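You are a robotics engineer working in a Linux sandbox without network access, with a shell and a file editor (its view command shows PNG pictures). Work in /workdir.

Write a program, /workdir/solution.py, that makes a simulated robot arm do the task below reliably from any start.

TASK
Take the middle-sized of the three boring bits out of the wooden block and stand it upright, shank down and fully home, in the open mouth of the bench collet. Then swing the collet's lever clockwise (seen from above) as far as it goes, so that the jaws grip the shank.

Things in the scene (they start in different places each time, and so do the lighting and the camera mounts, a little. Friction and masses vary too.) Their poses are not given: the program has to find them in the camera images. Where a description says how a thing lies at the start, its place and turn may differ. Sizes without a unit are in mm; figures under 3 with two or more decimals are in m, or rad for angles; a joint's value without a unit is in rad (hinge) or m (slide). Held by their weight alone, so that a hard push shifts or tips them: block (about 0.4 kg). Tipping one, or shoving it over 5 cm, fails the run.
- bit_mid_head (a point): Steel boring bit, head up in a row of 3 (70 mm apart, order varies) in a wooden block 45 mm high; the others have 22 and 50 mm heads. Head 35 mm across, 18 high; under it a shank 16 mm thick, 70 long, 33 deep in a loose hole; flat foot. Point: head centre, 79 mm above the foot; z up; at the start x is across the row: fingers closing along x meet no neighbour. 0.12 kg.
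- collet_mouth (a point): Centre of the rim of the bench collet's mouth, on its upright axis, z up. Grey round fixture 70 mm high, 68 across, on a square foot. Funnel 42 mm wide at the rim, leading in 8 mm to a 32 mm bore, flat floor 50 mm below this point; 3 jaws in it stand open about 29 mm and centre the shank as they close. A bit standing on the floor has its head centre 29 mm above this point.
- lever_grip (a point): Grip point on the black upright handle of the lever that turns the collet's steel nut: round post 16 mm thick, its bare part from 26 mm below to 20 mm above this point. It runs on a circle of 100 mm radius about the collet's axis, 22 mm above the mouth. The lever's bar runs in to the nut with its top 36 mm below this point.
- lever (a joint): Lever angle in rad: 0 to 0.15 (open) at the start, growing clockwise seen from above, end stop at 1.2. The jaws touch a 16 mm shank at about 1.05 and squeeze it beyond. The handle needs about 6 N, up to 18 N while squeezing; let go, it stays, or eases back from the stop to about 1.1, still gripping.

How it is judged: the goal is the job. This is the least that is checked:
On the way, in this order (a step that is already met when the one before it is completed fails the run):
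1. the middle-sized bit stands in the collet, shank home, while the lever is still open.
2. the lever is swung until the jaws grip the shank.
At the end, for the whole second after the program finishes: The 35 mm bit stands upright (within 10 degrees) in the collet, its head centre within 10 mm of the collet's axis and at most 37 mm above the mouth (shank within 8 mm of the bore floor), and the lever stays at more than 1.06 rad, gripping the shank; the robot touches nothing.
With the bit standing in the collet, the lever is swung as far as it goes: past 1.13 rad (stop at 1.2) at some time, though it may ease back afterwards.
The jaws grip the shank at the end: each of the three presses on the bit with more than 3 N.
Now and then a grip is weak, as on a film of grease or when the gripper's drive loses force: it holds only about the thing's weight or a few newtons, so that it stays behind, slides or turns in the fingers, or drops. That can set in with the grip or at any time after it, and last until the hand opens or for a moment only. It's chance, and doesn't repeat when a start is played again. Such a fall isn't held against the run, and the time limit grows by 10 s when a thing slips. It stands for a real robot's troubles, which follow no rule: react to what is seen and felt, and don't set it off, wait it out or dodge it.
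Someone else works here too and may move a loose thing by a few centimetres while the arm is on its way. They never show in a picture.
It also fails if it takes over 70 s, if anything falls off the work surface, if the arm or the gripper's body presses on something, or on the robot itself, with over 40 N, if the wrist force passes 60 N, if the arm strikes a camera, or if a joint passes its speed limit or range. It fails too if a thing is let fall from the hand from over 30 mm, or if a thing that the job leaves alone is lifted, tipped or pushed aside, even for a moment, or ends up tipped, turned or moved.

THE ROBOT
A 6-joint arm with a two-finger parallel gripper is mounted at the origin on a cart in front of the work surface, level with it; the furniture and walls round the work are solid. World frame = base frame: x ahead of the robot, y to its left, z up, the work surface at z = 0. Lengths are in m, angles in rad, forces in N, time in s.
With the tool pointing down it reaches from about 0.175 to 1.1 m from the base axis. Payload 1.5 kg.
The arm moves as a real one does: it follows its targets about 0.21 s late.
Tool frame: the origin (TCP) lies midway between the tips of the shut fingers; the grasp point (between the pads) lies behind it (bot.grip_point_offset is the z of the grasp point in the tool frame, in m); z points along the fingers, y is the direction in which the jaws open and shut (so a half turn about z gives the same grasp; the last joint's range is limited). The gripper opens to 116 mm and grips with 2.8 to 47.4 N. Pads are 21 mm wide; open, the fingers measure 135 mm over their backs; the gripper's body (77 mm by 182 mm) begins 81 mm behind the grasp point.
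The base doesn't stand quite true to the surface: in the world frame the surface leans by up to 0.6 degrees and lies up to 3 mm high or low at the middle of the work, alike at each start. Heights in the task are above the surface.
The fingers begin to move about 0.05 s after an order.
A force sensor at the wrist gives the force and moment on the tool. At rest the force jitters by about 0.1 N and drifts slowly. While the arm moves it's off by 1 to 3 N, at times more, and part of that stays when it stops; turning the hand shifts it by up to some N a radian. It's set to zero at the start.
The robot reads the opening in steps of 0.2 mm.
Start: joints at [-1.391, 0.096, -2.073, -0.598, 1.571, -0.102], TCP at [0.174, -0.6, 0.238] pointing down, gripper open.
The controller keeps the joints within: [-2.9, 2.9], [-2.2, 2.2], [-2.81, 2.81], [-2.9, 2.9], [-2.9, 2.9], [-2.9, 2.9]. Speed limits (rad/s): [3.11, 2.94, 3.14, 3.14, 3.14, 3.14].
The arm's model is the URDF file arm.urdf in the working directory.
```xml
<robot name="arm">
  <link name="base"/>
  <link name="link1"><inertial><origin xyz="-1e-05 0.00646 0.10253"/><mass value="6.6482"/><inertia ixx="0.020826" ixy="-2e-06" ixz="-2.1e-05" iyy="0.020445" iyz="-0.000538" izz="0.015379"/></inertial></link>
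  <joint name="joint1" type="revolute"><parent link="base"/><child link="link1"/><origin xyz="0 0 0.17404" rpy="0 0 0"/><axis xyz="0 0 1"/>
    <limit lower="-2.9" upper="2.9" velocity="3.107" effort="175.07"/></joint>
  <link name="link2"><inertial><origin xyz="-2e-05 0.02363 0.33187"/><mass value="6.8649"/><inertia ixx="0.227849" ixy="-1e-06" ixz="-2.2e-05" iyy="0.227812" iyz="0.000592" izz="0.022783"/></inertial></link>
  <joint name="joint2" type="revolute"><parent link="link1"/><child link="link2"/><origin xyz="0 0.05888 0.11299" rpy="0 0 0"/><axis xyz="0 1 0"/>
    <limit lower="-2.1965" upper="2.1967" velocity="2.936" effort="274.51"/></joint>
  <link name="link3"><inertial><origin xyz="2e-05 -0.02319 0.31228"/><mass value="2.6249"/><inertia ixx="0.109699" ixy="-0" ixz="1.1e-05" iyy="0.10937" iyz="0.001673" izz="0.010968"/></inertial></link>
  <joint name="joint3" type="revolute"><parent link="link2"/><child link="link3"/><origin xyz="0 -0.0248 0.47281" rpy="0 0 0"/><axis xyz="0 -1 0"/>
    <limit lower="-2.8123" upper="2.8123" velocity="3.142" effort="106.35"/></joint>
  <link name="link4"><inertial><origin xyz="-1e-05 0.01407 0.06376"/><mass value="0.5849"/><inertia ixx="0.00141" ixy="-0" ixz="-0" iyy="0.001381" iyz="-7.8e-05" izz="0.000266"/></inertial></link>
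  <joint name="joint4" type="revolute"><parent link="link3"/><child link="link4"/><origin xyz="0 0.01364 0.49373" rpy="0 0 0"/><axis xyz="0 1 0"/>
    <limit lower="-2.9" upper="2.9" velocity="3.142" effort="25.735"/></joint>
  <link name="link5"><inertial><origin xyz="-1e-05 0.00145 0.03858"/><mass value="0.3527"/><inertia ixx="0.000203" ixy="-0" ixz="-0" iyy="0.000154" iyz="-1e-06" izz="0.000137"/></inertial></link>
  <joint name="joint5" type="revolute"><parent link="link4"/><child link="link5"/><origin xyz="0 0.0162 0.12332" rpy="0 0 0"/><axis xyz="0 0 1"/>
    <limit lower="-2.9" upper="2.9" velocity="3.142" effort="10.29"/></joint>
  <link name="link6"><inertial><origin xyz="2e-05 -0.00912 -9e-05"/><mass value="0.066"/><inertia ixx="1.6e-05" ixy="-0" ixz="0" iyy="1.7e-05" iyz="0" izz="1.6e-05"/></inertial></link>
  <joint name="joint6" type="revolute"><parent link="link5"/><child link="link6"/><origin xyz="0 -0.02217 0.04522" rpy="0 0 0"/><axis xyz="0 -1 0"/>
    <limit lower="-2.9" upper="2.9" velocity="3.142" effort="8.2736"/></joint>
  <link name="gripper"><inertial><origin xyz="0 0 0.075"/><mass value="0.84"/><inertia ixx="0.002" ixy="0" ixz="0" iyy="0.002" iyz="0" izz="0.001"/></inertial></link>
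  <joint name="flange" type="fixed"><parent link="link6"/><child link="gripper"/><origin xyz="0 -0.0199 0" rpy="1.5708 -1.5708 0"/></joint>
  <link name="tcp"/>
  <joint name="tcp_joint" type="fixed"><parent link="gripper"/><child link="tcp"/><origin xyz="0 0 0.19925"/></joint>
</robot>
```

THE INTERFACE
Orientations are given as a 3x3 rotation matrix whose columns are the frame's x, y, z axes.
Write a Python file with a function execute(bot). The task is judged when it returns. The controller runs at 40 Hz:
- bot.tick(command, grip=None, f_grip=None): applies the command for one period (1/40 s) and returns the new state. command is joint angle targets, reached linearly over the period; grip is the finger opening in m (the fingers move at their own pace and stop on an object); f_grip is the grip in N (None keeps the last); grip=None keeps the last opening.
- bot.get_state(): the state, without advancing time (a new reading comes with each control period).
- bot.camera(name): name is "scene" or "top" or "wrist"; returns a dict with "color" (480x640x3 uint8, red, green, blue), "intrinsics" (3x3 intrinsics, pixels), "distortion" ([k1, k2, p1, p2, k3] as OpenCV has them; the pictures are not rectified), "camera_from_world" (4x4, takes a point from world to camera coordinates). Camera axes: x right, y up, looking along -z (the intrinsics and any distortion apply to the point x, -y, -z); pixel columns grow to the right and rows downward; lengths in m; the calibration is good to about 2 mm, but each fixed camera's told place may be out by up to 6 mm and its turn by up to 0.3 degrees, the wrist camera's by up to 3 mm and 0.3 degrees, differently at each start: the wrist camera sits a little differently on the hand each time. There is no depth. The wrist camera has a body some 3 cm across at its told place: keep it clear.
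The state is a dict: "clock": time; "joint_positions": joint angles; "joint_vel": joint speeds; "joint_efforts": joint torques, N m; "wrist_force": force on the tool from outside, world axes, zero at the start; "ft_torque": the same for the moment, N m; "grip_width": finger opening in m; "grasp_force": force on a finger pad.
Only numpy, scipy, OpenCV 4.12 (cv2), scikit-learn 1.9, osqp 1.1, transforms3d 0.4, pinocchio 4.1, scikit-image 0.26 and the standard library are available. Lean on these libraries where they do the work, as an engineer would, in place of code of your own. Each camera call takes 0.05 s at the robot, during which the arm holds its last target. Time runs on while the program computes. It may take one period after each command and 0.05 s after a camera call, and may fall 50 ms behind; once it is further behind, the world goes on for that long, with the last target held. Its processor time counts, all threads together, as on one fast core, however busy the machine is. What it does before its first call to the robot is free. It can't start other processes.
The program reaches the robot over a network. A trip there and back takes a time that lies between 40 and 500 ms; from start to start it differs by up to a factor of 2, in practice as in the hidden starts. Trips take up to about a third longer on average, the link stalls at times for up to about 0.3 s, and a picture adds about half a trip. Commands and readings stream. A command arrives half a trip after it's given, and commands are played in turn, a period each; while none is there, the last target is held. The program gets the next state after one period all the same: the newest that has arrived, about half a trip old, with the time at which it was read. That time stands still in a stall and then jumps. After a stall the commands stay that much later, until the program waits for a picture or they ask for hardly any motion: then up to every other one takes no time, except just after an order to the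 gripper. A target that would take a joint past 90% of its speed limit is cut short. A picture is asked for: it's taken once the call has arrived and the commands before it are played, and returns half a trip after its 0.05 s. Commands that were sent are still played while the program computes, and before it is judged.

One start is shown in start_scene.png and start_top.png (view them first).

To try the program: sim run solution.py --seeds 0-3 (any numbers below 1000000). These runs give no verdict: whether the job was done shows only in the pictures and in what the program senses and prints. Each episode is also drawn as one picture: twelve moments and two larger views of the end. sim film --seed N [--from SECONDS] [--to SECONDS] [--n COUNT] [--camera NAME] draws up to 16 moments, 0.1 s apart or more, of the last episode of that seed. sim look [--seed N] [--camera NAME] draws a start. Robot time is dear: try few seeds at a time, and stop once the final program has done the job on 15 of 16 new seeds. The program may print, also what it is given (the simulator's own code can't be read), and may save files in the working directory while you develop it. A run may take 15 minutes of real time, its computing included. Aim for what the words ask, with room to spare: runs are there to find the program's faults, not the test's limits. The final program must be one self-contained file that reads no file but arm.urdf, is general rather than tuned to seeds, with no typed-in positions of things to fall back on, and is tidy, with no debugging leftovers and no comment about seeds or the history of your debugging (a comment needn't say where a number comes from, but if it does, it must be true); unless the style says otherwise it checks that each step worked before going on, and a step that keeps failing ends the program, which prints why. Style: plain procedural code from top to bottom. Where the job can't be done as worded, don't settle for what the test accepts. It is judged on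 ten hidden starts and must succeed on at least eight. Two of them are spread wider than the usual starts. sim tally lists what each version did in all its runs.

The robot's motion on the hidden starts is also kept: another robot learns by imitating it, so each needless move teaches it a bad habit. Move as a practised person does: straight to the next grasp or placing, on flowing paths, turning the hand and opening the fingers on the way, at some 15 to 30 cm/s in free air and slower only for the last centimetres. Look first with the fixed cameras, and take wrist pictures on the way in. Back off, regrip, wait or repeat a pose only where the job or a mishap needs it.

View /workdir/start_scene.png

View /workdir/start_top.png

```bash
cd /workdir; ls -la; sim --help; cat arm.urdf | head -50; nproc; python3 --version
```

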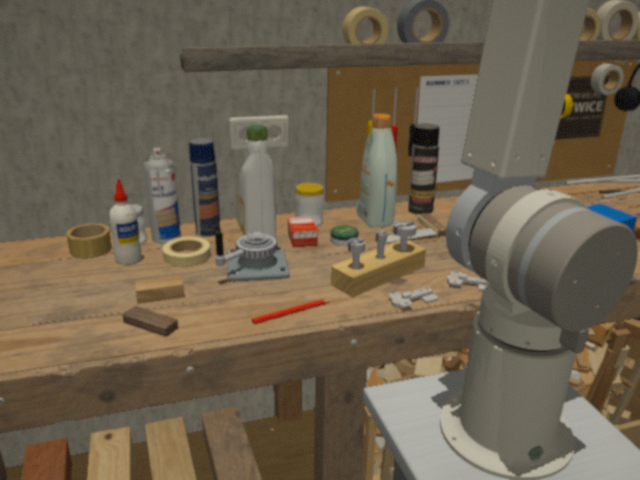

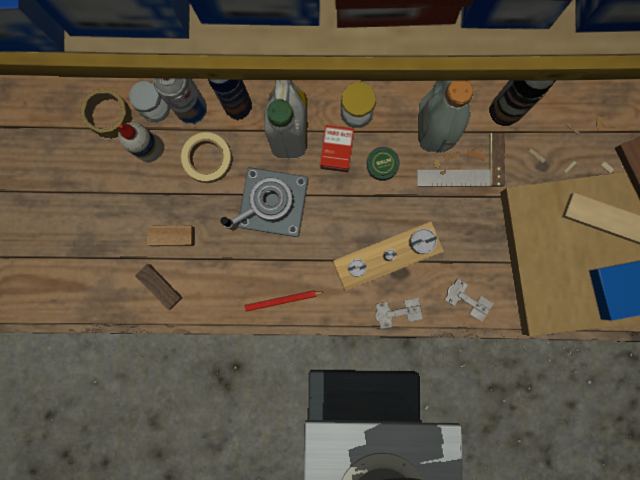

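```text
total 816
drwxr-xr-x  3 agent agent   4096 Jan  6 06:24 .
drwxr-xr-x 23 root  root    4096 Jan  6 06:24 ..
-rw-r--r--  1 agent agent   3054 Jan  1  1970 arm.urdf
drwxr-xr-x  2 agent agent   4096 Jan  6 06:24 pics
-rw-r--r--  1 agent agent 435186 Jan  1  1970 start_scene.png
-rw-r--r--  1 agent agent 378686 Jan  1  1970 start_top.png
usage: sim [-h] {run,look,film,tally} ...

positional arguments:
  {run,look,film,tally}

options:
  -h, --help            show this help message and exit
<robot name="arm">
  <link name="base"/>
  <link name="link1"><inertial><origin xyz="-1e-05 0.00646 0.10253"/><mass value="6.6482"/><inertia ixx="0.020826" ixy="-2e-06" ixz="-2.1e-05" iyy="0.020445" iyz="-0.000538" izz="0.015379"/></inertial></link>
  <joint name="joint1" type="revolute"><parent link="base"/><child link="link1"/><origin xyz="0 0 0.17404" rpy="0 0 0"/><axis xyz="0 0 1"/>
    <limit lower="-2.9" upper="2.9" velocity="3.107" effort="175.07"/></joint>
  <link name="link2"><inertial><origin xyz="-2e-05 0.02363 0.33187"/><mass value="6.8649"/><inertia ixx="0.227849" ixy="-1e-06" ixz="-2.2e-05" iyy="0.227812" iyz="0.000592" izz="0.022783"/></inertial></link>
  <joint name="joint2" type="revolute"><parent link="link1"/><child link="link2"/><origin xyz="0 0.05888 0.11299" rpy="0 0 0"/><axis xyz="0 1 0"/>
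    <limit lower="-2.1965" upper="2.1967" velocity="2.936" effort="274.51"/></joint>
  <link name="link3"><inertial><origin xyz="2e-05 -0.02319 0.31228"/><mass value="2.6249"/><inertia ixx="0.109699" ixy="-0" ixz="1.1e-05" iyy="0.10937" iyz="0.001673" izz="0.010968"/></inertial></link>
  <joint name="joint3" type="revolute"><parent link="link2"/><child link="link3"/><origin xyz="0 -0.0248 0.47281" rpy="0 0 0"/><axis xyz="0 -1 0"/>
    <limit lower="-2.8123" upper="2.8123" velocity="3.142" effort="106.35"/></joint>
  <link name="link4"><inertial><origin xyz="-1e-05 0.01407 0.06376"/><mass value="0.5849"/><inertia ixx="0.00141" ixy="-0" ixz="-0" iyy="0.001381" iyz="-7.8e-05" izz="0.000266"/></inertial></link>
  <joint name="joint4" type="revolute"><parent link="link3"/><child link="link4"/><origin xyz="0 0.01364 0.49373" rpy="0 0 0"/><axis xyz="0 1 0"/>
    <limit lower="-2.9" upper="2.9" velocity="3.142" effort="25.735"/></joint>
  <link name="link5"><inertial><origin xyz="-1e-05 0.00145 0.03858"/><mass value="0.3527"/><inertia ixx="0.000203" ixy="-0" ixz="-0" iyy="0.000154" iyz="-1e-06" izz="0.000137"/></inertial></link>
  <joint name="joint5" type="revolute"><parent link="link4"/><child link="link5"/><origin xyz="0 0.0162 0.12332" rpy="0 0 0"/><axis xyz="0 0 1"/>
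    <limit lower="-2.9" upper="2.9" velocity="3.142" effort="10.29"/></joint>
  <link name="link6"><inertial><origin xyz="2e-05 -0.00912 -9e-05"/><mass value="0.066"/><inertia ixx="1.6e-05" ixy="-0" ixz="0" iyy="1.7e-05" iyz="0" izz="1.6e-05"/></inertial></link>
  <joint name="joint6" type="revolute"><parent link="link5"/><child link="link6"/><origin xyz="0 -0.02217 0.04522" rpy="0 0 0"/><axis xyz="0 -1 0"/>
    <limit lower="-2.9" upper="2.9" velocity="3.142" effort="8.2736"/></joint>
  <link name="gripper"><inertial><origin xyz="0 0 0.075"/><mass value="0.84"/><inertia ixx="0.002" ixy="0" ixz="0" iyy="0.002" iyz="0" izz="0.001"/></inertial></link>
  <joint name="flange" type="fixed"><parent link="link6"/><child link="gripper"/><origin xyz="0 -0.0199 0" rpy="1.5708 -1.5708 0"/></joint>
  <link name="tcp"/>
  <joint name="tcp_joint" type="fixed"><parent link="gripper"/><child link="tcp"/><origin xyz="0 0 0.19925"/></joint>
</robot>4
Python 3.13.15
```

```bash
cd /workdir; for c in run look film tally; do sim $c --help; done; ls pics; for s in 0 1 2 3; do sim look --seed $s; done; sim look --seed 0 --camera wrist; ls pics
```

```text
usage: sim run [-h] [--seeds SEEDS] [--film] program

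positional arguments:
  program

options:
  -h, --help     show this help message and exit
  --seeds SEEDS
  --film
usage: sim look [-h] [--seed SEED] [--camera CAMERA]

options:
  -h, --help       show this help message and exit
  --seed SEED
  --camera CAMERA
usage: sim film [-h] [--seed SEED] [--from START] [--to STOP] [--n N]
                [--camera CAMERA]

options:
  -h, --help       show this help message and exit
  --seed SEED
  --from START
  --to STOP
  --n N
  --camera CAMERA
usage: sim tally [-h] [program]

positional arguments:
  program

options:
  -h, --help  show this help message and exit
picture: /workdir/pics/look_1.png
picture: /workdir/pics/look_2.png
picture: /workdir/pics/look_3.png
picture: /workdir/pics/look_4.png
picture: /workdir/pics/look_5.png
look_1.png
look_2.png
look_3.png
look_4.png
look_5.png
```

View /workdir/pics/look_1.png

View /workdir/pics/look_2.png

View /workdir/pics/look_5.png

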